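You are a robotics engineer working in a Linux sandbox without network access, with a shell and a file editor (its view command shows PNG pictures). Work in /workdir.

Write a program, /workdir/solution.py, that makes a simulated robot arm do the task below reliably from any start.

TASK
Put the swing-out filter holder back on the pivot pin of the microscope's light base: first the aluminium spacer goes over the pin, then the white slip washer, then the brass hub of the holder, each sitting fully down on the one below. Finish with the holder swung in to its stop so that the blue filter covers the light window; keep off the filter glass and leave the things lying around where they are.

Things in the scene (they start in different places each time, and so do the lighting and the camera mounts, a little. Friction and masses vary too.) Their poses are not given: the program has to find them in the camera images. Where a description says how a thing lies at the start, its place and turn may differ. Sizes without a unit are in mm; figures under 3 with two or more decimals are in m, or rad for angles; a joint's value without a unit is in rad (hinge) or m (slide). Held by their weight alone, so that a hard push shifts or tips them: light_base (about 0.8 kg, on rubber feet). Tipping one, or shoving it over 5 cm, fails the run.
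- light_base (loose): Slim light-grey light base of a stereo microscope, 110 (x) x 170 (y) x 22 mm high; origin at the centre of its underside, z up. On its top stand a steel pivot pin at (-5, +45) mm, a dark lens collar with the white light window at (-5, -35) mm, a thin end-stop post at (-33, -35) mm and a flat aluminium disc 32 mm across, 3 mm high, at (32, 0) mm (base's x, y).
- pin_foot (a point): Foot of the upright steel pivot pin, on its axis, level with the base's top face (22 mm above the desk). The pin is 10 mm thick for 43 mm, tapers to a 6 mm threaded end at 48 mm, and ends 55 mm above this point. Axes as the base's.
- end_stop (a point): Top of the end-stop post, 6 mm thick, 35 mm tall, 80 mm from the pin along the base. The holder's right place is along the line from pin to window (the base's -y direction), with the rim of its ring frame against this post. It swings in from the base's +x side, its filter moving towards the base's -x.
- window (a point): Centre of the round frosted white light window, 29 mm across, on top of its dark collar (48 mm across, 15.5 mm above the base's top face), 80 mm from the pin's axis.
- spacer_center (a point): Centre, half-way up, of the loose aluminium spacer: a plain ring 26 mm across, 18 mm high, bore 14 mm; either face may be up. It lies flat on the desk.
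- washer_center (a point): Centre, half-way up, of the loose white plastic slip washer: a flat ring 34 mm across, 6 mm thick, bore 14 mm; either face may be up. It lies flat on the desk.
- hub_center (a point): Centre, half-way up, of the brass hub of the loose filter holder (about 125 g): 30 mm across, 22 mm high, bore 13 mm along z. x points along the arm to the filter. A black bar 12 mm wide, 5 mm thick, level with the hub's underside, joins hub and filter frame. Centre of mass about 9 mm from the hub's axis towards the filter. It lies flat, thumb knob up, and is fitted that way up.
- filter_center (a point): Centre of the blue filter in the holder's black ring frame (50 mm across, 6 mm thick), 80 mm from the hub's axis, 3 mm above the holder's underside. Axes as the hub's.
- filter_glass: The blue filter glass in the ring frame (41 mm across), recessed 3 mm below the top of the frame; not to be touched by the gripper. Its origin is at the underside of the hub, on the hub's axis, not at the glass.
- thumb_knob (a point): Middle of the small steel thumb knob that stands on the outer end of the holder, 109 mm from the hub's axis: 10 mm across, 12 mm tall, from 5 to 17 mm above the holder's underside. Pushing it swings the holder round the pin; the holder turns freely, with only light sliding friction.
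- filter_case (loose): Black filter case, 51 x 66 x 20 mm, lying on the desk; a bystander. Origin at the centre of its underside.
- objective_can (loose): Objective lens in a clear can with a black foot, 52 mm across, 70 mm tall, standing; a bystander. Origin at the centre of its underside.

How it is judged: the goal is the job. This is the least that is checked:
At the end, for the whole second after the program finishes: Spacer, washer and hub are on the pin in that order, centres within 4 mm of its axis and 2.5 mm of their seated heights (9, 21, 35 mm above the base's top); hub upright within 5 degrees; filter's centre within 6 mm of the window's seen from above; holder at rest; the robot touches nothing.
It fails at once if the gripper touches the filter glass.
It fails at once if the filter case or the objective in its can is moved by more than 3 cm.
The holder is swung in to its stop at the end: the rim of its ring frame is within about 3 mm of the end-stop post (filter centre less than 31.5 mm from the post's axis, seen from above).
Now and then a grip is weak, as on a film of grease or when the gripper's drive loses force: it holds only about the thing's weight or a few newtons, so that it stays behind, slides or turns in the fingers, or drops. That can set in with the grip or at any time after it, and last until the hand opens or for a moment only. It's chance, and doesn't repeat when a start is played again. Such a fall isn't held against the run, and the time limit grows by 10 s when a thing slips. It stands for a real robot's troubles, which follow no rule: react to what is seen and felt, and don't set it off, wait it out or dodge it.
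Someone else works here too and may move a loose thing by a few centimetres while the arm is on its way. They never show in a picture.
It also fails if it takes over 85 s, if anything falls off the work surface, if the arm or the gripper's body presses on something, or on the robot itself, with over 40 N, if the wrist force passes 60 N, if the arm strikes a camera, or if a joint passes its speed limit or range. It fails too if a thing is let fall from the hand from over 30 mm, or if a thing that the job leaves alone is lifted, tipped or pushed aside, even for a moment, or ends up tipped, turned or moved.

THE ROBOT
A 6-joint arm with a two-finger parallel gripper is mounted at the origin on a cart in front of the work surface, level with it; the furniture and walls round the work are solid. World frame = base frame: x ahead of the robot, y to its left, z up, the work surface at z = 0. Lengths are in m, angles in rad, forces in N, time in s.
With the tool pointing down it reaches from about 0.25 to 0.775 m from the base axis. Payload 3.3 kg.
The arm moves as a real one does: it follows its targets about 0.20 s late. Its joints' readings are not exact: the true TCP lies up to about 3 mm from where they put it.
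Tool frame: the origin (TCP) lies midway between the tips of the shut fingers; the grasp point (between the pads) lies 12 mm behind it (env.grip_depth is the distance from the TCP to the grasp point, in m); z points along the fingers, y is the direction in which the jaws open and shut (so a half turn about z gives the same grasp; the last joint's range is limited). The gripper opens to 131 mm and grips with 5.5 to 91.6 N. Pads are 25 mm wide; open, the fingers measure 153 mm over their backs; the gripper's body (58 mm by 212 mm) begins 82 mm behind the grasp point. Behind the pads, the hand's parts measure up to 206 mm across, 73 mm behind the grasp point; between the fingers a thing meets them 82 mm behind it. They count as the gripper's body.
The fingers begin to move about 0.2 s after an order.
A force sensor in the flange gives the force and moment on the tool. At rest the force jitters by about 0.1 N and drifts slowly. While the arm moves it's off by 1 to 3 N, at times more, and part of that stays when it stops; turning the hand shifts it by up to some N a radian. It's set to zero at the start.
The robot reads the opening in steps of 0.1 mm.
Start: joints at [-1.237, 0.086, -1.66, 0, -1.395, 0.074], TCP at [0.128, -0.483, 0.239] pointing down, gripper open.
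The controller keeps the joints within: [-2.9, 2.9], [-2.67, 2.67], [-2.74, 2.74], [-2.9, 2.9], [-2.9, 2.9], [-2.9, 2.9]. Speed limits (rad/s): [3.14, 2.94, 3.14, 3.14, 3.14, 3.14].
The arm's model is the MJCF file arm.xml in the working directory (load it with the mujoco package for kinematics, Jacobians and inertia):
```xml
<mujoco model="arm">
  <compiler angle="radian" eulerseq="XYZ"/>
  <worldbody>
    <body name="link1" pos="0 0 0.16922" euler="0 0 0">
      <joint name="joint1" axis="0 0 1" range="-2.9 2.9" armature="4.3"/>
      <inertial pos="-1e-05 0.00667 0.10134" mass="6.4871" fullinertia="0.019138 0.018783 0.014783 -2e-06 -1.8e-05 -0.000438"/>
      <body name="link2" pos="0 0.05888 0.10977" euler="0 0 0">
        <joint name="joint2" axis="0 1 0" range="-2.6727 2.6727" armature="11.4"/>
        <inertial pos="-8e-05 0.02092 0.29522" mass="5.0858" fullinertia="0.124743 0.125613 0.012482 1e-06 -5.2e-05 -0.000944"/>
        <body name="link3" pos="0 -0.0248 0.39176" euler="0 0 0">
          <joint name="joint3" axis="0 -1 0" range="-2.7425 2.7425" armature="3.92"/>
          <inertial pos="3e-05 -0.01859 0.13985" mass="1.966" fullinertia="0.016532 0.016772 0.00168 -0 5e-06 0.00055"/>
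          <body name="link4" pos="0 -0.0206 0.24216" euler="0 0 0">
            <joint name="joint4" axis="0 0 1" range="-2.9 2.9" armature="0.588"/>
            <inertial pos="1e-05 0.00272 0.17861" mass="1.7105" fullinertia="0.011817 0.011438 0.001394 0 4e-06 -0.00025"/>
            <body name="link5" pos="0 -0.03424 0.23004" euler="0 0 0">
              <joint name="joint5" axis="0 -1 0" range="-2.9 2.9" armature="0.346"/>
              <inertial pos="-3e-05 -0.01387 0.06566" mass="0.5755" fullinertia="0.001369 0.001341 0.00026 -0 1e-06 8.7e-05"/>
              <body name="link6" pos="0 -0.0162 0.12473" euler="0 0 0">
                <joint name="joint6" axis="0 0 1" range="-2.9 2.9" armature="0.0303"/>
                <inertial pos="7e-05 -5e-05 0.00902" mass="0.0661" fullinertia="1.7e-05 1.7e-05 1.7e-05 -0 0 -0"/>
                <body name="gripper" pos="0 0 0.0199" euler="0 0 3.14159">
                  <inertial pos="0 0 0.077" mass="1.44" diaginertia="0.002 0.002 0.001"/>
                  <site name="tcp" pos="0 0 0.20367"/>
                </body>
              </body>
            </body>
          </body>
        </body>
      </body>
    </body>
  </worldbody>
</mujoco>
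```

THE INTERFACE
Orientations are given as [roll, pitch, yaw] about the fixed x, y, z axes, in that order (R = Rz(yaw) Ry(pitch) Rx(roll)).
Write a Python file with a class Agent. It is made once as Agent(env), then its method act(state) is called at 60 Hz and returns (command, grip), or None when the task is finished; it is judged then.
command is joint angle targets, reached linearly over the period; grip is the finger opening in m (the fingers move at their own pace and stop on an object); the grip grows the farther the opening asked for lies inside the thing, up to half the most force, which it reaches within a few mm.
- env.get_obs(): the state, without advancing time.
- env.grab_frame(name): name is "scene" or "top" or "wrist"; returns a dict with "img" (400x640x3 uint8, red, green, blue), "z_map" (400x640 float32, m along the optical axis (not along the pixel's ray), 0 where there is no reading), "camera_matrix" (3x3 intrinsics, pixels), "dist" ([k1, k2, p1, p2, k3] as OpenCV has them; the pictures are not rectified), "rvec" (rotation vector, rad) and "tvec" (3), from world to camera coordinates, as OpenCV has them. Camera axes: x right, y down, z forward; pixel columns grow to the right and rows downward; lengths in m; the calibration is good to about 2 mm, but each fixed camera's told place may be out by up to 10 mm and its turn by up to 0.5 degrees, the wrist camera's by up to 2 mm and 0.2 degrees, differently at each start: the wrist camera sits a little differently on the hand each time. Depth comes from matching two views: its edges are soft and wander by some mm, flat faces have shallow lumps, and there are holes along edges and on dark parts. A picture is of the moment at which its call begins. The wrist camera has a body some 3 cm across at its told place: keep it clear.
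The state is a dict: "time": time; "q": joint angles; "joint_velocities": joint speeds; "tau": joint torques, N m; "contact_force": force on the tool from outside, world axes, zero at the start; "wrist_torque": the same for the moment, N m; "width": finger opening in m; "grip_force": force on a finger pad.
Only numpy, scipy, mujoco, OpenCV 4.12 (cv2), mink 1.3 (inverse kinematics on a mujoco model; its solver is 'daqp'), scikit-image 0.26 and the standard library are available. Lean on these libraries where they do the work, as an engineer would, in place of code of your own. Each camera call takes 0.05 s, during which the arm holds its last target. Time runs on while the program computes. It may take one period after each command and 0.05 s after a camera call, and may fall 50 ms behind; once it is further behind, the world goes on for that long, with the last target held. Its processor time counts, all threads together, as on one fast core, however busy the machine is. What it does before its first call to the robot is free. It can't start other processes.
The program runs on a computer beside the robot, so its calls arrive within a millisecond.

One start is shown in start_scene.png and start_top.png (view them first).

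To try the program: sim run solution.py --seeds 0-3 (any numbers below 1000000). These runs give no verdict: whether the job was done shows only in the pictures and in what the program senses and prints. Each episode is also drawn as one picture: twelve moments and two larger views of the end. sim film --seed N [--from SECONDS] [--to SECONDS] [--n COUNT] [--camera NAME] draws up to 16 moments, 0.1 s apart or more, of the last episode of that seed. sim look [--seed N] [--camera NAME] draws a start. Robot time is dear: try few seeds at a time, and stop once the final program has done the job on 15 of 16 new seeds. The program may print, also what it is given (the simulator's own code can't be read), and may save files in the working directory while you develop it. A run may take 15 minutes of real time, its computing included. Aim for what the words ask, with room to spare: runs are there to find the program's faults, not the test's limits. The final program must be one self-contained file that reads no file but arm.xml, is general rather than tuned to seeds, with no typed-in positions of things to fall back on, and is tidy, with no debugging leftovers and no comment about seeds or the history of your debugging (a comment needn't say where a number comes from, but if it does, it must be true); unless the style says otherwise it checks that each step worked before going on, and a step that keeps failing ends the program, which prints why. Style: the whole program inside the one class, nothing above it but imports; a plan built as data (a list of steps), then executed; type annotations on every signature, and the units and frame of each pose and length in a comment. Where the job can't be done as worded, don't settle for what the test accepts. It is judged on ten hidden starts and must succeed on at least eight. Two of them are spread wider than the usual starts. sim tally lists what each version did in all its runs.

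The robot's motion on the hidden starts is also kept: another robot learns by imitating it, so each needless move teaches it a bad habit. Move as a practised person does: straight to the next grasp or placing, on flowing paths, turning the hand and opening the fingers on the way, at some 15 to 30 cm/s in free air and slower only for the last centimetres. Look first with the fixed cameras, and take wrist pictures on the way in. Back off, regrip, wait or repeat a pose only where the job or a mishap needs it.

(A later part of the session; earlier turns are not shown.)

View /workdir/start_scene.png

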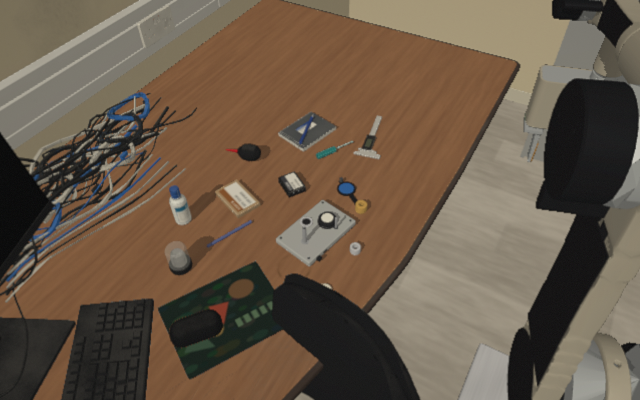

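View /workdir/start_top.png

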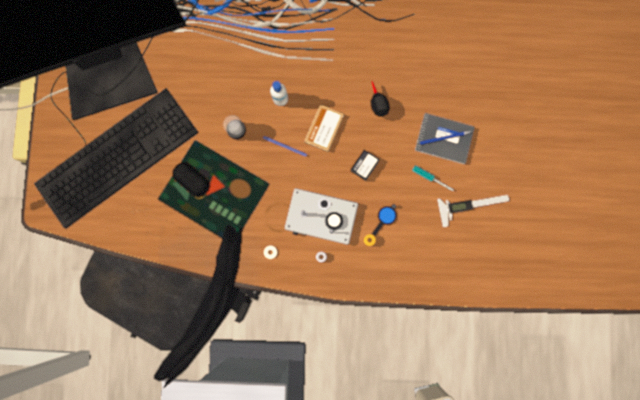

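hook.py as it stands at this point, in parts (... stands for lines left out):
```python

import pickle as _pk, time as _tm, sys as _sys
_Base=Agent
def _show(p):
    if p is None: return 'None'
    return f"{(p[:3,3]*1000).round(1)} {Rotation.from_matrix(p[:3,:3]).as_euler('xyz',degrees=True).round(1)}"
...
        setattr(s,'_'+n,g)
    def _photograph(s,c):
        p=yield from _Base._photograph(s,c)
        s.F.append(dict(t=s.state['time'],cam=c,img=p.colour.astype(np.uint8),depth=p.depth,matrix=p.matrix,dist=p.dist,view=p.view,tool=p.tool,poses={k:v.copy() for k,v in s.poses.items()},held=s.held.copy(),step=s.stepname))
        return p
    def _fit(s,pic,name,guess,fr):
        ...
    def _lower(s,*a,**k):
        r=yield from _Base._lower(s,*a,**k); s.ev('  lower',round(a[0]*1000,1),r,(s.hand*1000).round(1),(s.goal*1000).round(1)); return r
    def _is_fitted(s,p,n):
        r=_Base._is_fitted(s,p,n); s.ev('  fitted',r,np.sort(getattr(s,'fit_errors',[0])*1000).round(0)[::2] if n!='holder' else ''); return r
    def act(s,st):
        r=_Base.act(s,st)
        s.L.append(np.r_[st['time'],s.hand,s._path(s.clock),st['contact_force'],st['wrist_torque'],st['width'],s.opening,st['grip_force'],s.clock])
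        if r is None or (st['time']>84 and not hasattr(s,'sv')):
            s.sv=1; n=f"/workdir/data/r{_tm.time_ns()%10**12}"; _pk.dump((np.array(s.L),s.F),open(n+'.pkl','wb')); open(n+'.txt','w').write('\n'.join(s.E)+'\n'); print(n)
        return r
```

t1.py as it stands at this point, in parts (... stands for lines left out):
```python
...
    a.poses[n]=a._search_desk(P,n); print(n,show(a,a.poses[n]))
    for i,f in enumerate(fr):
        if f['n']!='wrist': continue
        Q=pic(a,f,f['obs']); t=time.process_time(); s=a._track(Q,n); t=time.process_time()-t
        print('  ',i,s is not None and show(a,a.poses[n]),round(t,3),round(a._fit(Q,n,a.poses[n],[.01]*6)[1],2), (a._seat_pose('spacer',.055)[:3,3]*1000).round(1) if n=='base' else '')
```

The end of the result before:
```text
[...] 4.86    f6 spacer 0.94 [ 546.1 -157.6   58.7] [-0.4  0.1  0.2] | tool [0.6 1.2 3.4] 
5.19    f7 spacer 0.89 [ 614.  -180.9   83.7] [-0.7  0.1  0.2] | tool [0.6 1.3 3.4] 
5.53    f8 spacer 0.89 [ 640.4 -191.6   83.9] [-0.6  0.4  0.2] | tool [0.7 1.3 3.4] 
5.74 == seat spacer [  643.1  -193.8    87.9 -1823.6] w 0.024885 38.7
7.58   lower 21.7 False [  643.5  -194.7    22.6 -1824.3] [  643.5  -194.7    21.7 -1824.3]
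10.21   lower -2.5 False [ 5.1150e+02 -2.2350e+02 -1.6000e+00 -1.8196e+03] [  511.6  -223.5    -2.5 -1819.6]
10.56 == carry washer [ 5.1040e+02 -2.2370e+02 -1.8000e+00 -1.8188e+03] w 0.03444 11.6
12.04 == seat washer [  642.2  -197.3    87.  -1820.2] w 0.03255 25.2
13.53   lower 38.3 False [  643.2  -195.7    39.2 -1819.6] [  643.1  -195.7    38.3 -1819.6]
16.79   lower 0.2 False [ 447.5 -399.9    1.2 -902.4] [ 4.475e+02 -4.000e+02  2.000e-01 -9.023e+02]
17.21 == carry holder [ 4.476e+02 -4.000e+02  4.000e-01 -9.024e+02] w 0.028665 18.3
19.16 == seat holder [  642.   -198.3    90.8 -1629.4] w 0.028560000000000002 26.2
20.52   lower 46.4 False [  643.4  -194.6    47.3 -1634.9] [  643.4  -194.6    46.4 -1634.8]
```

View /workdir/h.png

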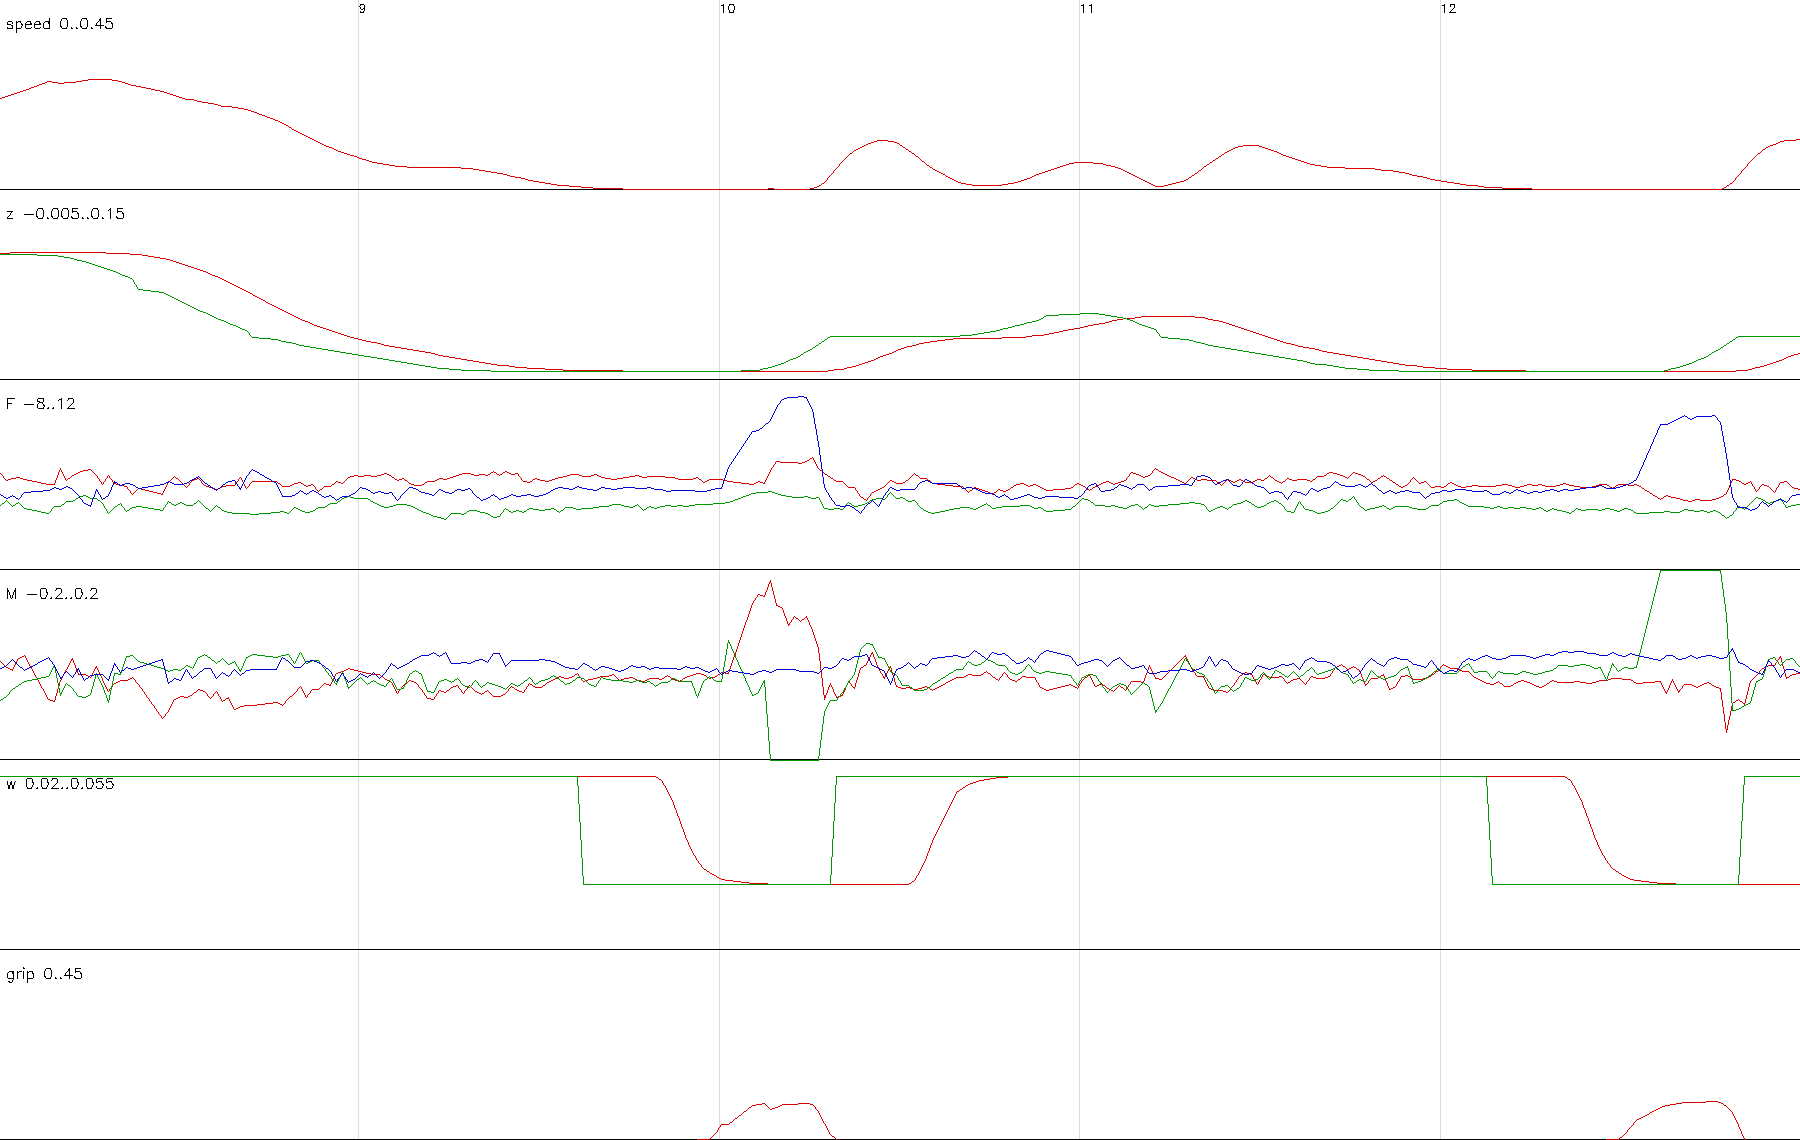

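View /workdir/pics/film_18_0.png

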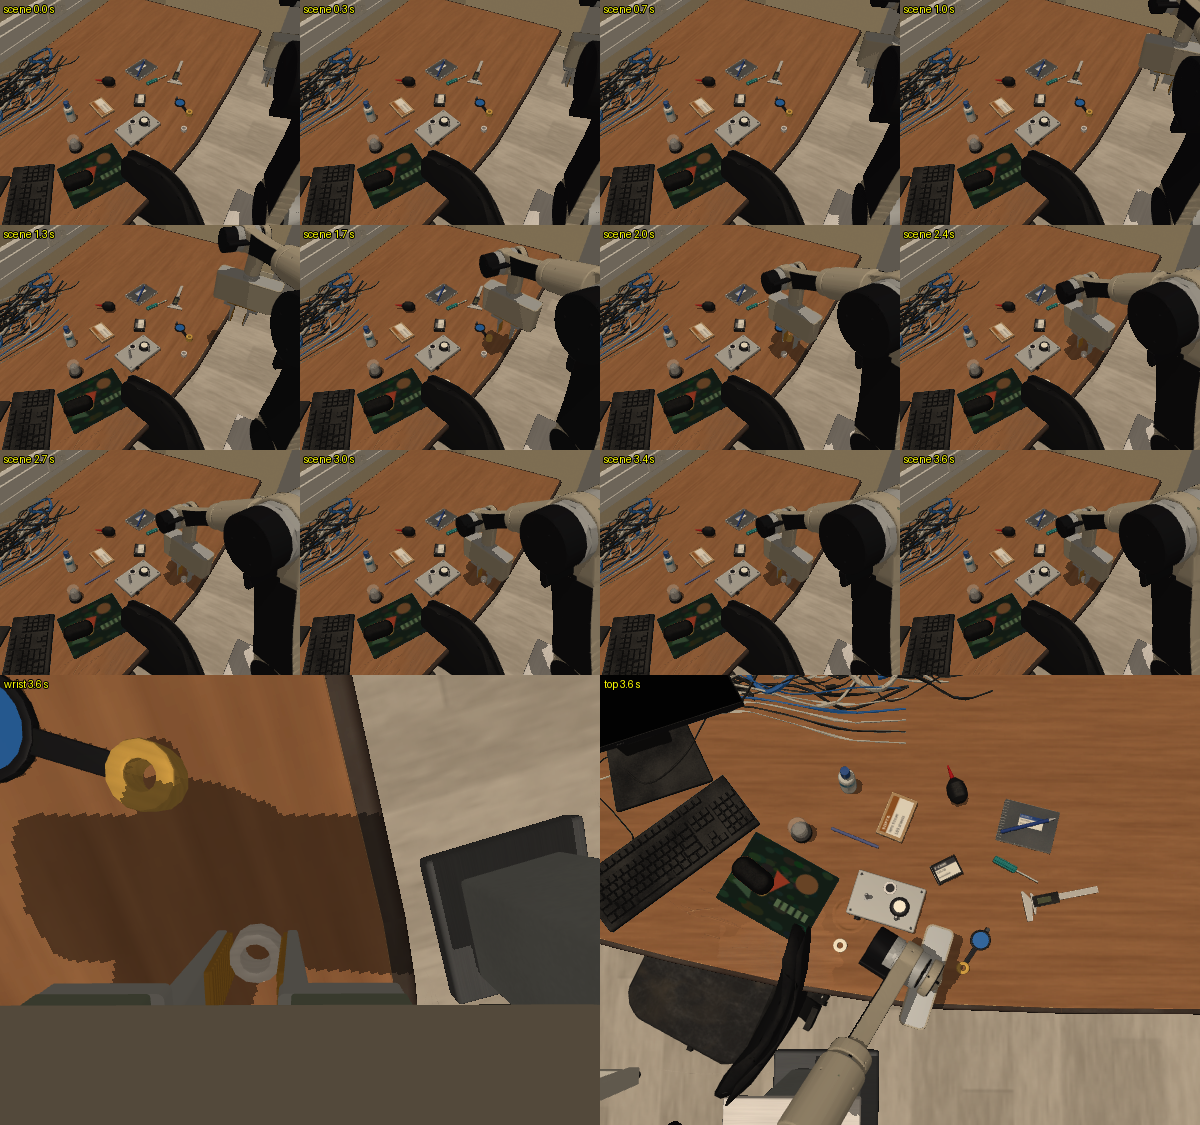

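```bash
cd /workdir; rm data/r591704890246.pkl; sim film --seed 8 --from 17.2 --to 20.2 --n 16 --camera wrist
```

```text
picture: /workdir/pics/part_0_8.png
```

View /workdir/pics/part_0_8.png

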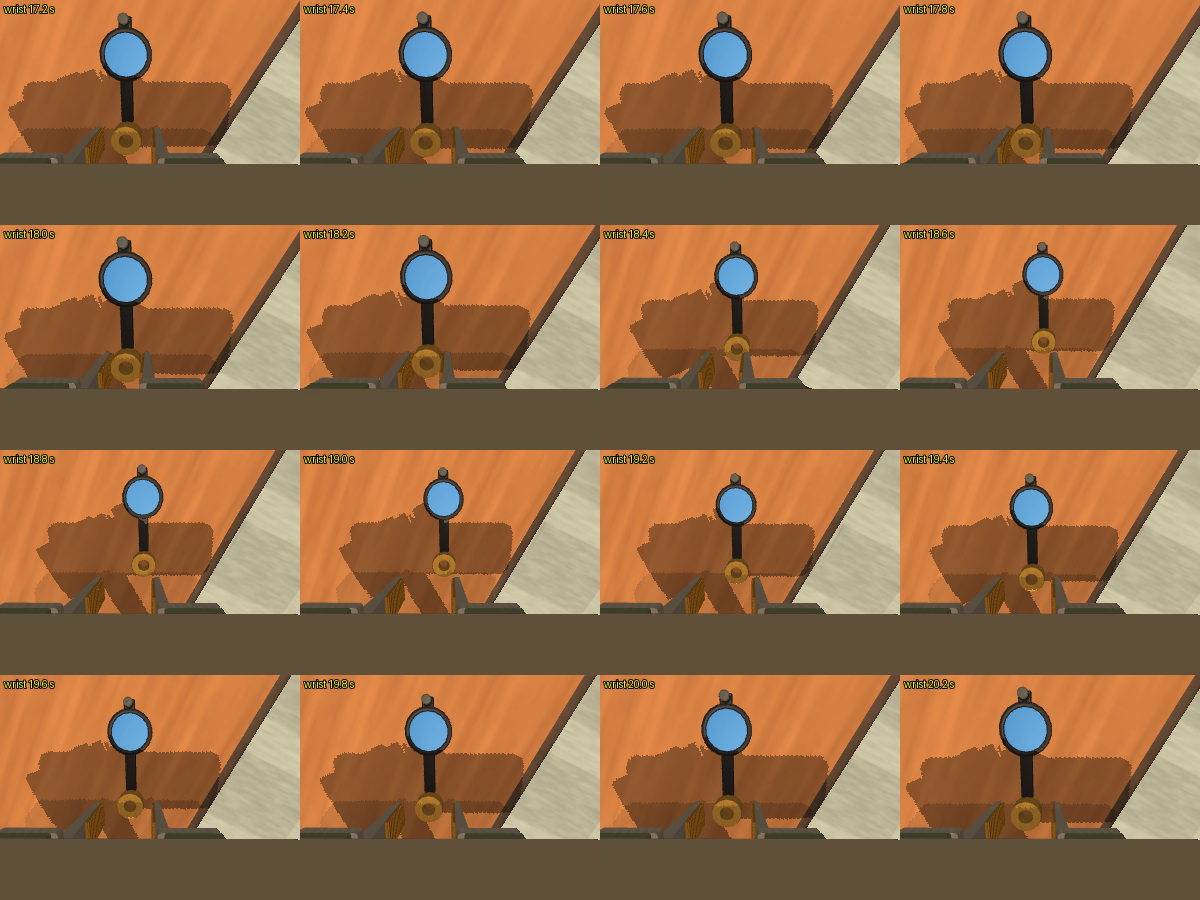

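```bash
cd /workdir; python3 - <<'E'
s=open('solution.py').read()
def rep(a,b):
    global s
    assert s.count(a)==1,(s.count(a),a); s=s.replace(a,b)
def between(a,b,new):
    global s
    i=s.index(a); j=s.index(b,i); s=s[:i]+new+s[j:]
rep("from typing import Any, Generator","from typing import Any, Callable, Generator")
rep('''        """A step did not work; the message says why."""
''','''        """A step did not work; the message says why."""

    class BaseMoved(Mishap):
        """The pin is not under the part, which is still well held."""
''')
rep("tips: float  # m, fingertips above the part's underside in the grasp","tips: float  # m, fingertips above the part's underside in the grasp; 0: found by touch")
rep('''        faces: np.ndarray ''','''        walls: np.ndarray  # 1 at the top of an upright wall, -1 at its foot, else 0
        faces: np.ndarray ''')
rep("0.018, 0.003, 0.0)","0.018, 0.004, 0.0)"); rep("0.006, 0.001, 0.018","0.006, 0.0, 0.018")
rep("SPEED = 0.22 ","SPEED = 0.21 ")
rep("    TRIES = 4","""    LEVEL = 0.06  # rad, greatest tilt at which a part can go on the pin
    RESTING = (0.02, 0.02, 0.003, 0.004, 0.004, 0.2)  # freedom (see _refine) of a thing lying flat
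    FALLEN = (0.02, 0.02, 0.02, 0.3, 0.3, 0.2)  # the same for one that may lean on something
    TRIES = 4""")
rep('''        self.tall = np''','''        self.homes: dict[str, tuple[np.ndarray, float]] = {}  # part's pose on the desk, hand's yaw there
        self.tall = np''')
rep("        self.strokes: list","        self.path_end = 0.0  # s, on the clock\n        self.strokes: list")
rep("        self.goal = self.hand.copy()","        self.start = self.hand.copy()  # a hand pose outside the top camera's view of the desk\n        self.goal = self.hand.copy()")
rep('''                astray = step.thing in self.PARTS
''','''                self._halt()
                if isinstance(mishap, self.BaseMoved):
                    index = plan.index(self.Step("carry", step.thing))
                else:
                    astray = step.thing in self.PARTS
''')
between("    def _pick(","    # ---------------------------------------------------------------- where the hand",'''    def _pick(self, name: str) -> Motion:
        """Go to a part, following it in the wrist camera, and grip it."""
        part = self.PARTS[name]
        self.opening = 2 * part.radius + self.JAW_ROOM
        around = np.empty((0, 3))  # m, world: points on what lies round the part
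        grasp = self._grasp_pose(name, around)
        if np.linalg.norm(grasp[:3] - self.hand[:3]) > 0.005:
            hover = np.array([0, 0, part.height + 0.015, 0])  # m above the grasp
            self._travel(grasp + hover, self._headroom(self.goal, grasp), self._headroom(grasp, grasp))
            seen = -np.inf  # s, when the part was last seen
            while self.clock - seen > 0.05 or self._to_go() > 0.012 or self._offset() > 0.02:
                if self._offset() < 0.16 and self._look_due():
                    picture = yield from self._photograph("wrist")
                    shift = self._track(picture, name)
                    if shift is not None:
                        points = self._cloud(picture, 3, nearest=0.2)
                        points = points[self._distance(points, grasp) < 0.06 + shift]
                        around = points if shift > 0.004 else np.vstack([around, points])
                        self._rest_on_support(name, points)
                        grasp = self._grasp_pose(name, around, grasp[3])
                        self._steer(grasp + hover)
                        seen = self.clock
                    elif not self.strokes:
                        raise self.Mishap("it is not where it was")
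                yield
        yield from self._grip(name, grasp)

    def _carry(self, name: str) -> Motion:
        """Bring the part over the pin, watching both the base and the part in the hand."""
        if self._tilt(self.tool @ self.held) > self.LEVEL:
            raise self.Mishap("it sits askew in the fingers")
        target = self._over_pin(name)
        near_pin = self._distance(self.hand, target) < 0.06
        self._travel(target, target[2] - 0.008 if near_pin else self.hand[2] + 0.02, target[2])
        seen = -np.inf  # s, when the base was last seen
        while self.clock - seen > 0.3 or self._to_go() > 0.003 or self._offset() > 0.015:
            self._check_grip(name)
            slipping = self.state["grip_force"] < 2.0
            if self._look_due():
                picture = yield from self._photograph("wrist")
                slipping |= self._watch_held(picture, name) > 0.002
                if self._offset() < 0.16 and self._track(picture, "base") is not None:
                    seen = self.clock
                elif not self.strokes and not self._find_base(picture):
                    raise self.Mishap("the base is not where it was")
                self._steer(self._over_pin(name, self.goal[3]))
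            if slipping and self._distance(self.hand, self.homes[name][0][:3, 3]) < 0.3 * self._offset():
                raise self.Mishap("the grip is giving way")  # further on, the pin is the nearer refuge
            yield

    def _seat(self, name: str) -> Motion:
        """Lower the part down the pin until it sits on the one below."""
        def watch(picture: Any) -> None:
            shift = self._track(picture, "base")
            if shift is not None and shift > 0.003:
                raise self.BaseMoved("the base has moved")
            self._steer(self._over_pin(name, self.goal[3]), level=True)

        seated = self._hand_for(self._seat_pose(name), self.goal[3])
        felt = yield from self._lower(seated[2] - 0.0005, 0.05, watch, self.goal[2] - 0.003, holding=name)
        short = self.hand[2] - seated[2]
        if felt and short > 0.02:
            raise self.Mishap(f"it stuck {short * 1000:.0f} mm above its seat")

    def _release(self, name: str) -> Motion:
        """Let go, and check on the way up that the part stays down on its seat."""
        yield from self._let_go(name)
        self._stroke_to(0.6, z=max(self._pin_tip() + 0.018, self.goal[2]))
        yield from self._wait(0.1)
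        picture = yield from self._photograph("wrist")
        self._check_fitted(picture, name)

    def _swing(self, name: str) -> Motion:
        """Turn the holder by its hub until its rim meets the stop, let go and check."""
        if not self._holding(name):
            yield from self._pick(name)
        angle = self._swing_angle(self.tool @ self.held)
        turning = 0.5 + abs(angle) / self.TURN_SPEED
        self._stroke_to(turning, yaw=self.goal[3] - angle + 0.02)
        self._stroke_to(0.8, turning - 0.3, yaw=self.goal[3] - 0.055)
        moment = self.state["wrist_torque"][2]
        while self.clock < self.path_end + 0.2:
            if self.state["wrist_torque"][2] - moment > 0.07:
                self._halt()
                self.goal[3] = self.hand[3]
                break
            yield
        yield from self._let_go(name)
        self.poses[name] = self.tool @ self.held
        picture = yield from self._photograph("wrist")
        self._check_swung_in(picture, name, 0.0022)

    def _withdraw(self, name: str) -> Motion:
        """Lift the hand clear, and take a last look at the holder."""
        self._stroke_to(0.6, z=self._pin_tip() + 0.04)
        yield from self._wait(0.75)
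        picture = yield from self._photograph("wrist")
        gap, off = self._check_swung_in(picture, name, 0.0027)
        print(f"Rim {gap * 1000:.1f} mm from the stop, filter {off * 1000:.1f} mm from the window's centre.")

    # ---------------------------------------------------------------- after a mishap

    def _recover(self, name: str) -> Motion:
        """Free the hand and find the part again; returns the action with which to go on."""
        if self._holding(name) and name in self.homes:
            yield from self._set_down(name)
        yield from self._let_go(name)
        self.poses[name] = self.tool @ self.held
        for lookout in self._lookouts():
            if lookout is not None:
                self._travel(lookout, self._pin_tip() + 0.004, lookout[2])
                yield from self._wait(self._remaining() + 0.1)
            picture = yield from self._photograph("wrist")
            if self._is_fitted(picture, name):
                return "swing" if name == "holder" else "release"
            if self._find_fallen(picture, name):
                return "pick"
        self._travel(self.start, self.goal[2], self.start[2])
        yield from self._wait(self._remaining())
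        picture = yield from self._photograph("top")
        pose = self._search_desk(picture, name)
        if pose is None:
            raise self.Mishap("it is not to be seen")
        self.poses[name] = pose
        return "pick"

    def _lookouts(self) -> list[np.ndarray | None]:
        """Hand poses from which to look for a lost part: here (None), higher up, and over the base."""
        ahead = np.array([np.cos(self.goal[3]), np.sin(self.goal[3])])  # the camera's side of the hand
        return [None] + [np.r_[place - 0.06 * ahead, 0.17, self.goal[3]]
                         for place in (self.goal[:2], self._seat_pose("spacer")[:2, 3])]

    def _find_fallen(self, picture: Picture, name: str) -> bool:
        """Search round the hand, from the desk's height up to the part's seat."""
        desk = self.poses["base"][2, 3]
        for level in (0.0, self.BASE_TOP, self.BASE_TOP + self.PARTS[name].seat + 0.005):
            guess = self._pose([*self.hand[:2], desk + level], 0.0)
            pose = self._search(picture, name, guess, 0.17, np.pi, self.FALLEN)
            if pose is not None and pose[2, 3] > desk - 0.012 and not self._is_taken(name, pose):
                flat = self._tilt(pose) < (0.2 if self.shapes[name].round else self.LEVEL)
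                self.poses[name] = self._pose(pose[:3, 3], self._yaw(pose)) if flat else pose
                return True
        return False

    def _is_taken(self, name: str, pose: np.ndarray) -> bool:
        """Whether this is the place of a ring fitted earlier."""
        seat = self._seat_pose(name)[:3, 3]
        return bool(self._distance(pose[:3, 3], seat) < 0.006 and pose[2, 3] < seat[2] - 0.004)

    def _find_base(self, picture: Picture) -> bool:
        pose = self._search(picture, "base", self.poses["base"], 0.15, np.pi, self.RESTING)
        if pose is not None:
            self.poses["base"] = pose
        return pose is not None

    def _set_down(self, name: str) -> Motion:
        """Put the held part back where it lay on the desk; stops short if it drops on the way."""
        home, yaw = self.homes[name]
        back = np.zeros(4)  # m, world: a holder hanging from its hub is drawn back to lay it flat
        if not self.shapes[name].round:
            yaw = self._reachable(self._yaw(home @ np.linalg.inv(self.held)), home[:3, 3])
            back[:2] = -0.05 * home[:2, 0]
        place = self._hand_for(home, yaw)
        if self._distance(self.goal, place) > 0.03:
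            height = self._pin_tip() + (0.015 if self.shapes[name].round else 0.04)
            self._travel(np.r_[(place - back)[:2], height, yaw], height - 0.012, height)
            while self._remaining() > 0.3 and self._holding(name):
                yield
        change = (place - self.goal) * [1, 1, 0, 1]
        self._stroke(change, self._duration(2 * change))
        try:
            yield from self._lower(place[2], 0.07, holding=name)
        except self.Mishap:
            self._halt()

    # ---------------------------------------------------------------- handling

    def _grip(self, name: str, grasp: np.ndarray) -> Motion:
        """Go down to the hand pose `grasp`, shut the fingers and see how the part sits in them."""
        def watch(picture: Any) -> None:
            shift = self._track(picture, name)
            self.poses[name][2, 3] = resting[2, 3]
            if shift is not None and shift > 0.005:
                raise self.Mishap("it has moved")

        part, resting = self.PARTS[name], self.poses[name].copy()
        flat = self._tilt(resting) < self.LEVEL
        self._steer(grasp, level=True)
        if part.tips == 0 and flat:  # the camera can't place the fingertips finely enough for a thin part
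            felt = yield from self._lower(grasp[2] - 0.004, 0.08, watch, grasp[2] + 0.025, creep=0.0075)
        else:
            felt = yield from self._lower(grasp[2], 0.08, watch, grasp[2] + part.height + 0.012, early=0.003)
        if felt:
            if self.hand[2] > grasp[2] + (0.004 if flat else 0.008):
                self._stroke_to(0.4, z=self.hand[2] + 0.02)
                yield from self._wait(0.4)
                raise self.Mishap("the fingers came down on something")
            self.goal[2] += 0.0004
        self.opening = 2 * part.radius - self.SQUEEZE
        deadline = self.clock + 0.7
        while self.clock < deadline and (self.state["width"] > 2 * part.radius or self.state["grip_force"] < 5.0):
            yield
        picture = yield from self._photograph("wrist")
        self._check_grip(name)
        if self.state["width"] > 2 * part.radius + 0.003:
            yield from self._let_go(name)
            raise self.Mishap("the fingers shut on something else")
        between = np.linalg.inv(picture.tool) @ self.poses[name]
        between[1, 3] = self.held[1, 3]  # the jaws have centred it
        pose = self._refine(picture, name, picture.tool @ between, (0.003, 0.003, 1e-5, 1e-4, 1e-4, 0.1))
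        self.held = between if pose is None else np.linalg.inv(picture.tool) @ pose
        if name not in self.homes or (flat and resting[2, 3] < self.homes[name][0][2, 3] + 0.004):
            self.homes[name] = picture.tool @ self.held, self.goal[3]

    def _holding(self, name: str) -> bool:
        """Whether the fingers are told to shut and something is between them."""
        return self.opening < 2 * self.PARTS[name].radius and (
            self.state["width"] > self.opening + 0.0007 or self.state["grip_force"] > 0.3)

    def _check_grip(self, name: str) -> None:
        if not self._holding(name):
            raise self.Mishap("the fingers are empty")

    def _watch_held(self, picture: Picture, name: str) -> float:
        """Follow the part in the hand; returns how far it has slid down, in m."""
        is_round = self.shapes[name].round
        known = picture.tool @ self.held
        play, tilt = (1e-4, 0.004) if is_round else (5e-4, 0.03)
        pose = self._refine(picture, name, known, (play, play, 0.01, tilt, tilt, 0.1))
        if pose is None and is_round:  # a pale ring hardly shows against the base
            return 0.0
        if pose is None or self._tilt(pose) > self.LEVEL:
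            self._check_grip(name)
            raise self.Mishap("it has turned in the fingers")
        slid = known[2, 3] - pose[2, 3]
        if slid > 0.002 or abs(self._yaw(np.linalg.inv(known) @ pose)) > 0.02:
            self.held = np.linalg.inv(picture.tool) @ pose
        return float(slid)

    def _let_go(self, name: str) -> Motion:
        diameter = 2 * self.PARTS[name].radius
        self.opening = diameter + self.JAW_ROOM
        deadline = self.clock + 0.6
        while self.clock < deadline and self.state["width"] < diameter + 0.002:
            yield

    def _lower(self, z: float, speed: float, watch: Callable[[Picture], None] | None = None,
               watch_above: float = np.inf, holding: str | None = None,
               creep: float = 0.003, early: float = 0.001) -> Motion:
        """Go down to world height z at `speed` m/s; returns whether contact stopped it.

        The last `creep` m are slow, and it returns `early` m before the end. While the TCP is over
        the world height `watch_above`, wrist pictures go to `watch`.
        """
        duration = 0.25 + max(self.goal[2] - z - creep, 0) / speed
        if self.goal[2] > z + creep:
            self._stroke_to(duration, z=z + creep)
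        self._stroke_to(creep / 0.006, duration - 0.25, z=z)
        while self.hand[2] > z + early and self.clock < self.path_end + 0.4:
            recent = np.array(self.forces)
            if recent[-2:].mean() - np.median(recent[:-6]) > self.TOUCH:
                self._halt()
                self.goal[2] = self.hand[2]
                return True
            if holding:
                self._check_grip(holding)
            if self.hand[2] > watch_above and self._look_due():
                watch((yield from self._photograph("wrist")))
            yield
        return False

    # ---------------------------------------------------------------- checks on the stack

    def _is_fitted(self, picture: Picture, name: str) -> bool:
        """Whether the part is on the pin at its seated height."""
        self._track(picture, "base")
        seat = self._seat_pose(name)
        if self.shapes[name].round:
            pixels, depths, _ = self._project(picture, self._apply(seat, self.shapes[name].faces))
            found = self._sample(picture.depth, pixels, smooth=False)
            return bool(np.mean(np.abs(found - depths) < 0.0025) > 0.35)
        pose = self._refine(picture, name, self.poses[name], self.FALLEN)
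        if pose is None:
            pose = self._search(picture, name, seat, 0.01, 1.3, self.FALLEN)
        if pose is None:
            return False
        self.poses[name] = pose
        return bool(self._distance(pose[:3, 3], seat[:3, 3]) < 0.0035 and abs(pose[2, 3] - seat[2, 3]) < 0.0022
                    and self._tilt(pose) < self.LEVEL and -0.1 < self._swing_angle(pose) < 1.5)

    def _check_fitted(self, picture: Picture, name: str) -> None:
        if not self._is_fitted(picture, name):
            raise self.Mishap("it does not sit on the pin")

    def _check_swung_in(self, picture: Picture, name: str, allowed: float) -> tuple[float, float]:
        """Returns, in m, the gap from rim to stop post and the filter's distance from the window's centre."""
        self._check_fitted(picture, name)
        centre = self._apply(self.poses[name], self.FILTER)
        gap = self._distance(centre, self._apply(self.poses["base"], self.STOP_POST)) - self.STOP_DISTANCE
        off = self._distance(centre, self._apply(self.poses["base"], self.WINDOW))
        if gap > allowed or off > 0.005:
            raise self.Mishap(f"its rim is {gap * 1000:.1f} mm from the stop")
        return float(gap), float(off)

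''')
between("    def _stop_gap(","    def _hand_for(",'''    def _swing_angle(self, holder: np.ndarray) -> float:
        """Angle about the pin from the stop to the filter of a holder with this pose."""
        arm = self._apply(np.linalg.inv(self.poses["base"]) @ holder, self.FILTER) - self.PIN_FOOT
        return float(np.arctan2(arm[0], -arm[1]))

    def _uprights(self) -> np.ndarray:
        """World points at the tops of the pin and of the stop post."""
        return self._apply(self.poses["base"], np.array([self.PIN_FOOT + [0, 0, self.PIN_LENGTH], self.STOP_POST]))

    def _headroom(self, start: np.ndarray, end: np.ndarray) -> float:
        """World height at which the fingertips pass safely between two hand poses."""
        way = np.linspace(start, end, 20)
        close = any(self._distance(way, top).min() < 0.055 for top in self._uprights())
        return self._pin_tip() + 0.004 if close else 0.05

''')
rep('''            yaw = self._clearest(name, seat, self.goal[3], 0.8, np.empty((0, 3)))
''','''            facing = self._reachable(self._yaw(self.poses["base"]) - np.pi / 2, seat)  # camera over the window
            yaw = self._clearest(name, seat, np.clip(self.goal[3], facing - 0.6, facing + 0.6), 0.6, np.empty((0, 3)))
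''')
between("        place = self.poses[name][:3, 3] + [0, 0, self.PARTS[name].tips]","    def _clearest(",'''        part, pose = self.PARTS[name], self.poses[name]
        place = self._apply(pose, np.array([0, 0, part.height / 2])) + [0, 0, part.tips - part.height / 2]
        facing = self._yaw(self.poses["base"]) - np.pi / 2  # camera on the window's side, as at the pin
        if not self.shapes[name].round:  # jaws across the bar
            best, span = self._yaw(pose), 0.5
        elif self._tilt(pose) > self.LEVEL:  # jaws on the level diameter
            slope = np.arctan2(pose[1, 2], pose[0, 2])
            best, span = facing + (slope - facing + np.pi / 2) % np.pi - np.pi / 2, 0.2
        else:
            best, span = facing, 1.6
        uprights = self._uprights()
        around = np.vstack([around, np.repeat(uprights[self._distance(uprights, place) > 0.006], 5, axis=0)])
        yaw = self._clearest(name, place, best, span, around, yaw)
        # Where the last part lay between the jaws shows how far the camera is out in that direction.
        return np.r_[place - self.held[1, 3] * np.array([np.sin(yaw), -np.cos(yaw), 0]), yaw]

''')
rep("around[:, 2] > place[2] + 0.002)","around[:, 2] > place[2] + (0.003 if self.PARTS[name].tips == 0 else 0))")
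rep("            if len(points) > 5:","            if len(points) >= 5:")
rep("self.last_stroke = ","self.path_end = ")
between("        top = max(self.goal[2], target[2], min(","    def _remaining(",'''        top = max(self.goal[2], target[2])
        if length > 0.004 and top < leave + 0.004:
            top = leave + 0.012
        if top > self.goal[2]:
            self._stroke_to(self._duration(np.array([0, 0, top - self.goal[2], 0])), z=top)
        start = 0.0
        while self._path(self.clock + start)[2] < min(leave, top - 0.001):
            start += self.PERIOD
        start = max(start - time_to(0.002, length, crossing), 0.0)
        self._stroke(across, crossing, start)
        drop = top - target[2]
        if drop > 0:
            falling = 0.3 + drop / 0.13
            near = start + time_to(length - 0.010, length, crossing)
            self._stroke_to(falling, max(near - time_to(top - arrive, drop, falling), 0.0), z=target[2])

    def _steer(self, target: np.ndarray, level: bool = False) -> None:
        """Bend the path under way towards a corrected hand pose; `level` keeps the heights as they are."""
        change = (target - self.goal) * [1, 1, not level, 1]
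        if np.abs(change).max() > 1e-5:
            self._stroke(change, max(self._duration(1.5 * change) - 0.05, 0 if level else 0.5 * self._remaining()))

    def _halt(self) -> None:
        """End the commanded path where it is now."""
        self.goal = self._path(self.clock)
        self.strokes = []

    def _to_go(self) -> float:
        """Distance in m that the commanded path has yet to cover; a turn counts at 50 mm from the TCP."""
        return float(np.linalg.norm((self.goal - self._path(self.clock)) * [1, 1, 1, 0.05]))

''')
# shapes
between("        def circle(","        top, rim =",'''        def circle(centre: Any, radius: float, count: int, outwards: int = 0,
                   weight: float = 1.0, wall: int = 0) -> np.ndarray:
            angles = np.linspace(0, 2 * np.pi, count, endpoint=False)
            out = np.c_[np.cos(angles), np.sin(angles), np.zeros(count)]
            return np.c_[centre + radius * out, outwards * out, np.tile([weight, wall], (count, 1))]

        def line(start: Any, end: Any, count: int, normal: Any, weight: float) -> np.ndarray:
            return np.c_[np.linspace(start, end, count), np.tile([*normal, 0, weight, 0], (count, 1))]

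        def shape(edges: list[np.ndarray], faces: list[np.ndarray], channel: int, is_round: bool) -> Any:
            rows = np.vstack(edges)
            return self.Shape(rows[:, :3], rows[:, 3:6], rows[:, 6], rows[:, 7],
                              np.vstack(faces)[:, :3], channel, is_round)

        def ring(name: str, bore: float) -> tuple[list[np.ndarray], list[np.ndarray]]:
            part = self.PARTS[name]
            top, radius = [0, 0, part.height], part.radius - 0.0003  # the outline is faceted
            edges = [circle(top, radius, 40, -1, wall=1), circle(top, bore, 20, 1, wall=1)]
            if name == "spacer":  # in shadow its top and side look alike, but its foot shows
                edges.append(circle([0, 0, 0], radius, 30, -1, wall=-1))
            return edges, [circle(top, (part.radius + bore) / 2, 24)]

''')
rep('''            offsets = np.arange(-reach''','''            # Where a wall faces the camera, either its top or its foot may be the edge that shows.
            facing = np.einsum("ni,ni->n", shape.normals @ pose[:3, :3].T, points - eye) > 0.04 * depths
            quality = shape.weights * np.where(facing & (shape.walls != 0), 0.1, shape.walls >= 0)
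            offsets = np.arange(-reach''')
rep("shape.weights * sharp","quality * sharp"); rep("in_view * np.sqrt(shape.weights)","in_view * np.sqrt(quality) + 1e-9")
rep("        prior = 1 / np.square(freedom)\n","        eye = np.linalg.inv(picture.view)[:3, 3]\n        prior = 1 / np.square(freedom)\n")
rep("return pose if match > (0.7 if self.shapes[name].round else 0.6) else None","return pose if match > 0.6 else None")
s=s.replace("freedom: list[float]","freedom: tuple[float, ...]")
rep("                cell: float) -> np.ndarray | None:","                freedom: tuple[float, ...]) -> np.ndarray | None:")
rep('''as seen from straight above, `cell` m to a pixel.
        """
        shape = self.shapes[name]
''','''as seen from straight above, and the best hits refined.
        """
        shape = self.shapes[name]
        cell = (0.0015 if reach < 0.2 else 0.002) * (1 if shape.round else 2)  # m to a pixel
        tops = shape.walls >= 0
''')
rep("np.median(shape.edges[:, 2])","np.median(shape.edges[tops, 2])")
rep("            points = self._apply(pose, shape.edges)\n            points = eye","            points = self._apply(pose, shape.edges[tops])\n            points = eye")
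rep("shape.normals @ pose[:2, :3].T / len(cells)","shape.normals[tops] @ pose[:2, :3].T / len(cells)")
rep("            pose = self._refine(picture, name, pose, [0.02, 0.02, 0.003, 0.004, 0.004, 0.2])","            pose = self._refine(picture, name, pose, freedom)")
rep('''        cell = 0.002 if self.shapes[name].round else 0.004
''',''); rep("0.36, np.pi, cell)","0.36, np.pi, self.RESTING)")
between("        known = self._pose(self.poses","        if pose is None:\n            return None\n        self.poses[name] = pose\n        return float(",'''        known, freedom = self.poses[name], self.FALLEN
        if self._tilt(known) < self.LEVEL:
            known, freedom = self._pose(known[:3, 3], self._yaw(known)), self.RESTING
        pose = self._refine(picture, name, known, freedom)
        if pose is None:
            pose = self._search(picture, name, known, 0.065, 0.5, freedom)
''')
rep("        if len(beside) > 50:","        if len(beside) > 50 and self._tilt(pose) < self.LEVEL:")
i=s.rindex("    def _is_fitted("); j=s.index("    # ---------------------------------------------------------------- geometry"); s=s[:i]+s[j:]
rep('''    @staticmethod
    def _apply(''','''    @staticmethod
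    def _tilt(pose: np.ndarray) -> float:
        return float(np.arccos(np.clip(pose[2, 2], -1, 1)))

    @staticmethod
    def _apply(''')
open('solution.py','w').write(s)

h=open('hook.py').read()
h=h.replace("img=p.colour.astype(np.uint8),depth=p.depth","img=p.colour.astype(np.uint8),depth=(p.depth*20000).clip(0,65535).astype(np.uint16)")
h=h.replace("np.sort(getattr(s,'fit_errors',[0])*1000).round(0)[::2] if n!='holder' else ''","s._fe(p,n)")
h=h.replace("    def act(s,st):\n        r=_Base.act(s,st)\n","""    def _fe(s,p,n):
        px,d,_=s._project(p,s._apply(s._seat_pose(n),s.shapes[n].faces)); return np.mean(np.abs(s._sample(p.depth,px,False)-d)<.0025).round(2)
    def inject(s,r): return r
    def act(s,st):
        try: r=_Base.act(s,st)
        except Exception:
            import traceback; traceback.print_exc(); r=None
        if r is not None: r=s.inject(r)
""")
h=h.replace("_pk.dump((np.array(s.L),s.F),","_pk.dump((np.array(s.L),s.F[:1]+s.F[1:][-47:] if len(s.F)>48 else s.F),").replace("s.F.append(dict(","s.F.append(dict(i=len(s.F),")
h=h.replace("_Base=Agent","_Base=Agent\nnp.set_printoptions(suppress=True,linewidth=200)")
open('hook.py','w').write(h)
v=open('v.py').read().replace("ids=[int","F={f.get('i',k):f for k,f in enumerate(F)}\nids=[int"); open('v.py','w').write(v)
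E
sed -i 's/ s=a._track(Q,n)/ a.goal=a.hand; s=a._track(Q,n)/' t1.py; OMP_NUM_THREADS=1 python3 t1.py | grep -v False | cut -c1-70 | sed -n '1,200p' | awk 'NR<=32 && /spacer|washer/ || NR>32'; bash go.sh 0,3,6,4
```

```text
spacer [ 411.5 -222.1   -1.1] [0. 0. 0.] 0.023 1.0
washer [ 451.8 -112.5    1.6] [-0.  0.  0.] 0.021 0.96
spacer [ 480.8 -314.8   -7. ] [-0. -0.  0.] 0.022 1.0
washer [ 452.2 -129.8   -1.1] [-0.  0. -0.] 0.022 0.91
spacer [ 463.6 -161.7  -12.7] [-0.01  0.   -0.  ] 0.02 0.94
washer [ 470.5 -277.9   -7.1] [-0. -0.  0.] 0.021 0.97
spacer [ 440.5 -305.1    0.5] [-0.01  0.   -0.  ] 0.022 0.9
washer [ 511.9 -103.8    4.4] [-0.  0. -0.] 0.021 0.95
spacer [ 442.4 -180.4   -1.9] [-0.01 -0.    0.  ] 0.022 0.96
washer [ 446.7 -354.7    2.3] [-0. -0.  0.] 0.021 0.97
spacer [ 419.7 -268.8   -7.3] [-0.  0. -0.] 0.023 0.98
washer [ 435.6 -172.2    1.4] [ 0. -0.  0.] 0.022 0.95
spacer [ 519.4 -149.1   -9.6] [-0.01  0.01 -0.  ] 0.024 0.95
washer [ 515.3 -224.1   -4. ] [0. 0. 0.] 0.021 0.95
spacer [ 406.  -206.8   -9.7] [0. 0. 0.] 0.023 1.0
washer [ 474.8 -271.5   -1.4] [-0. -0.  0.] 0.023 1.0
base [ 632.8 -187.5    6.9] [  0.06  -0.02 -14.17]
   1 [ 623.  -185.2   -2.6] [  0.22   0.06 -14.04] 0.024 0.95 [ 629.1 
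   2 [ 622.6 -185.7   -2.8] [  0.2  -0.  -14. ] 0.005 0.96 [ 628.5 -14
   3 [ 622.  -186.2   -2.7] [  0.14   0.08 -13.97] 0.005 0.95 [ 628.  
   6 [ 622.6 -186.1   -3. ] [  0.09   0.07 -14.09] 0.005 0.97 [ 628.8 
   7 [ 621.8 -186.8   -2.2] [  0.08   0.05 -14.  ] 0.005 0.99 [ 627.9 
   8 [ 621.8 -187.    -2.1] [  0.03   0.13 -14.02] 0.005 0.99 [ 628.  
   9 [ 621.7 -187.6   -2.3] [ -0.     0.06 -14.09] 0.005 0.93 [ 627.9 
spacer [ 411.5 -222.1   -1.1] [0. 0. 0.]
   1 [ 402.1 -219.2   -6.3] [-0. -0.  0.] 0.005 0.98 
   2 [ 417.6 -229.8   -4.7] [-0.02 -0.    0.  ] 0.012 0.97 
   3 [ 417.  -230.7   -3.9] [ 0.   -0.01  0.  ] 0.005 0.93 
   6 [ 417.5 -230.6   -3.7] [-0.01 -0.    0.  ] 0.004 0.95 
   7 [ 416.7 -231.3   -3.3] [0.01 0.01 0.  ] 0.005 0.97 
   8 [ 416.9 -231.5   -3. ] [ 0.01 -0.03 -0.  ] 0.005 0.97 
   9 [ 416.4 -232.    -3.2] [-0.02 -0.02  0.  ] 0.005 0.96 
   11 [ 417.2 -231.1   -3.2] [0.   0.02 0.  ] 0.005 0.98 
washer [ 451.8 -112.6    2.5] [-0.  0. -0.]
   2 [ 440.7 -112.4   -3.1] [-0.01  0.02 -0.  ] 0.009 0.99 
   3 [ 440.  -113.1   -3. ] [-0.03  0.02 -0.  ] 0.004 1.0 
   6 [ 440.4 -113.1   -2.8] [-0.01 -0.   -0.  ] 0.004 1.0 
   7 [ 439.9 -113.7   -2.7] [-0.01 -0.03 -0.  ] 0.004 1.0 
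   8 [ 440.  -114.1   -2.4] [-0.04  0.02 -0.  ] 0.004 1.0 
holder [ 514.1 -386.5    0.3] [  0.01  -0.13 -26.92]
   1 [ 504.7 -384.8   -4.9] [ -0.06   0.06 -26.26] 0.005 0.97 
   2 [ 503.4 -384.2   -4.4] [  0.03  -0.21 -26.8 ] 0.005 0.88 
   10 [ 503.1 -384.8   -3.4] [ -0.07  -0.05 -26.48] 0.005 0.99 
   12 [ 503.1 -384.9   -3.4] [  0.03  -0.43 -26.88] 0.005 0.87 
   13 [ 502.9 -385.1   -3.3] [  0.02  -0.15 -26.74] 0.005 0.79 
   15 [ 503.1 -384.9   -3.5] [  0.05  -0.42 -26.84] 0.005 0.84 
seed 0: ran (22.67 s, 0.21 s of it while the program computed)
  peaks (forces smoothed over 0.04 s; joint_speed as a share of its limit): {'wrist_N': 22.9, 'joint_speed': 0.48}
  printed:
    Rim 1.4 mm from the stop, filter 1.5 mm from the window's centre.
    21.3 s: done.
    /workdir/data/r977092044016
seed 3: ran (31.1 s, 0.72 s of it while the program computed)
  peaks (forces smoothed over 0.04 s; joint_speed as a share of its limit): {'wrist_N': 27.84, 'joint_speed': 0.22}; upsets: ['spacer was moved 25 mm at 1.3 s']
  printed:
    20.3 s: withdraw holder: it does not sit on the pin
    22.6 s: swing holder: it is not where it was
    25.0 s: swing holder: it is not where it was
    27.4 s: swing holder: it is not where it was
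    29.8 s: swing holder: it is not where it was
    Giving up: 'swing holder' keeps failing.
    /workdir/data/r2807949288
seed 6: ran (28.32 s, 0.25 s of it while the program computed)
  peaks (forces smoothed over 0.04 s; joint_speed as a share of its limit): {'wrist_N': 16.79, 'joint_speed': 0.28}
  printed:
    21.2 s: withdraw holder: it does not sit on the pin
    Rim 1.0 mm from the stop, filter 1.0 mm from the window's centre.
    27.0 s: done.
    /workdir/data/r992912059788
seed 4: ran (21.89 s, 0.09 s of it while the program computed)
  peaks (forces smoothed over 0.04 s; joint_speed as a share of its limit): {'wrist_N': 30.11, 'joint_speed': 0.52}
  printed:
    Rim 1.0 mm from the stop, filter 1.0 mm from the window's centre.
    20.5 s: done.
    /workdir/data/r984346249835
seed 0 drawn, picture: /workdir/pics/film_22_0.png
seed 3 drawn, picture: /workdir/pics/film_22_3.png
seed 4 drawn, picture: /workdir/pics/film_22_4.png
seed 6 drawn, picture: /workdir/pics/film_22_6.png
4 run
```

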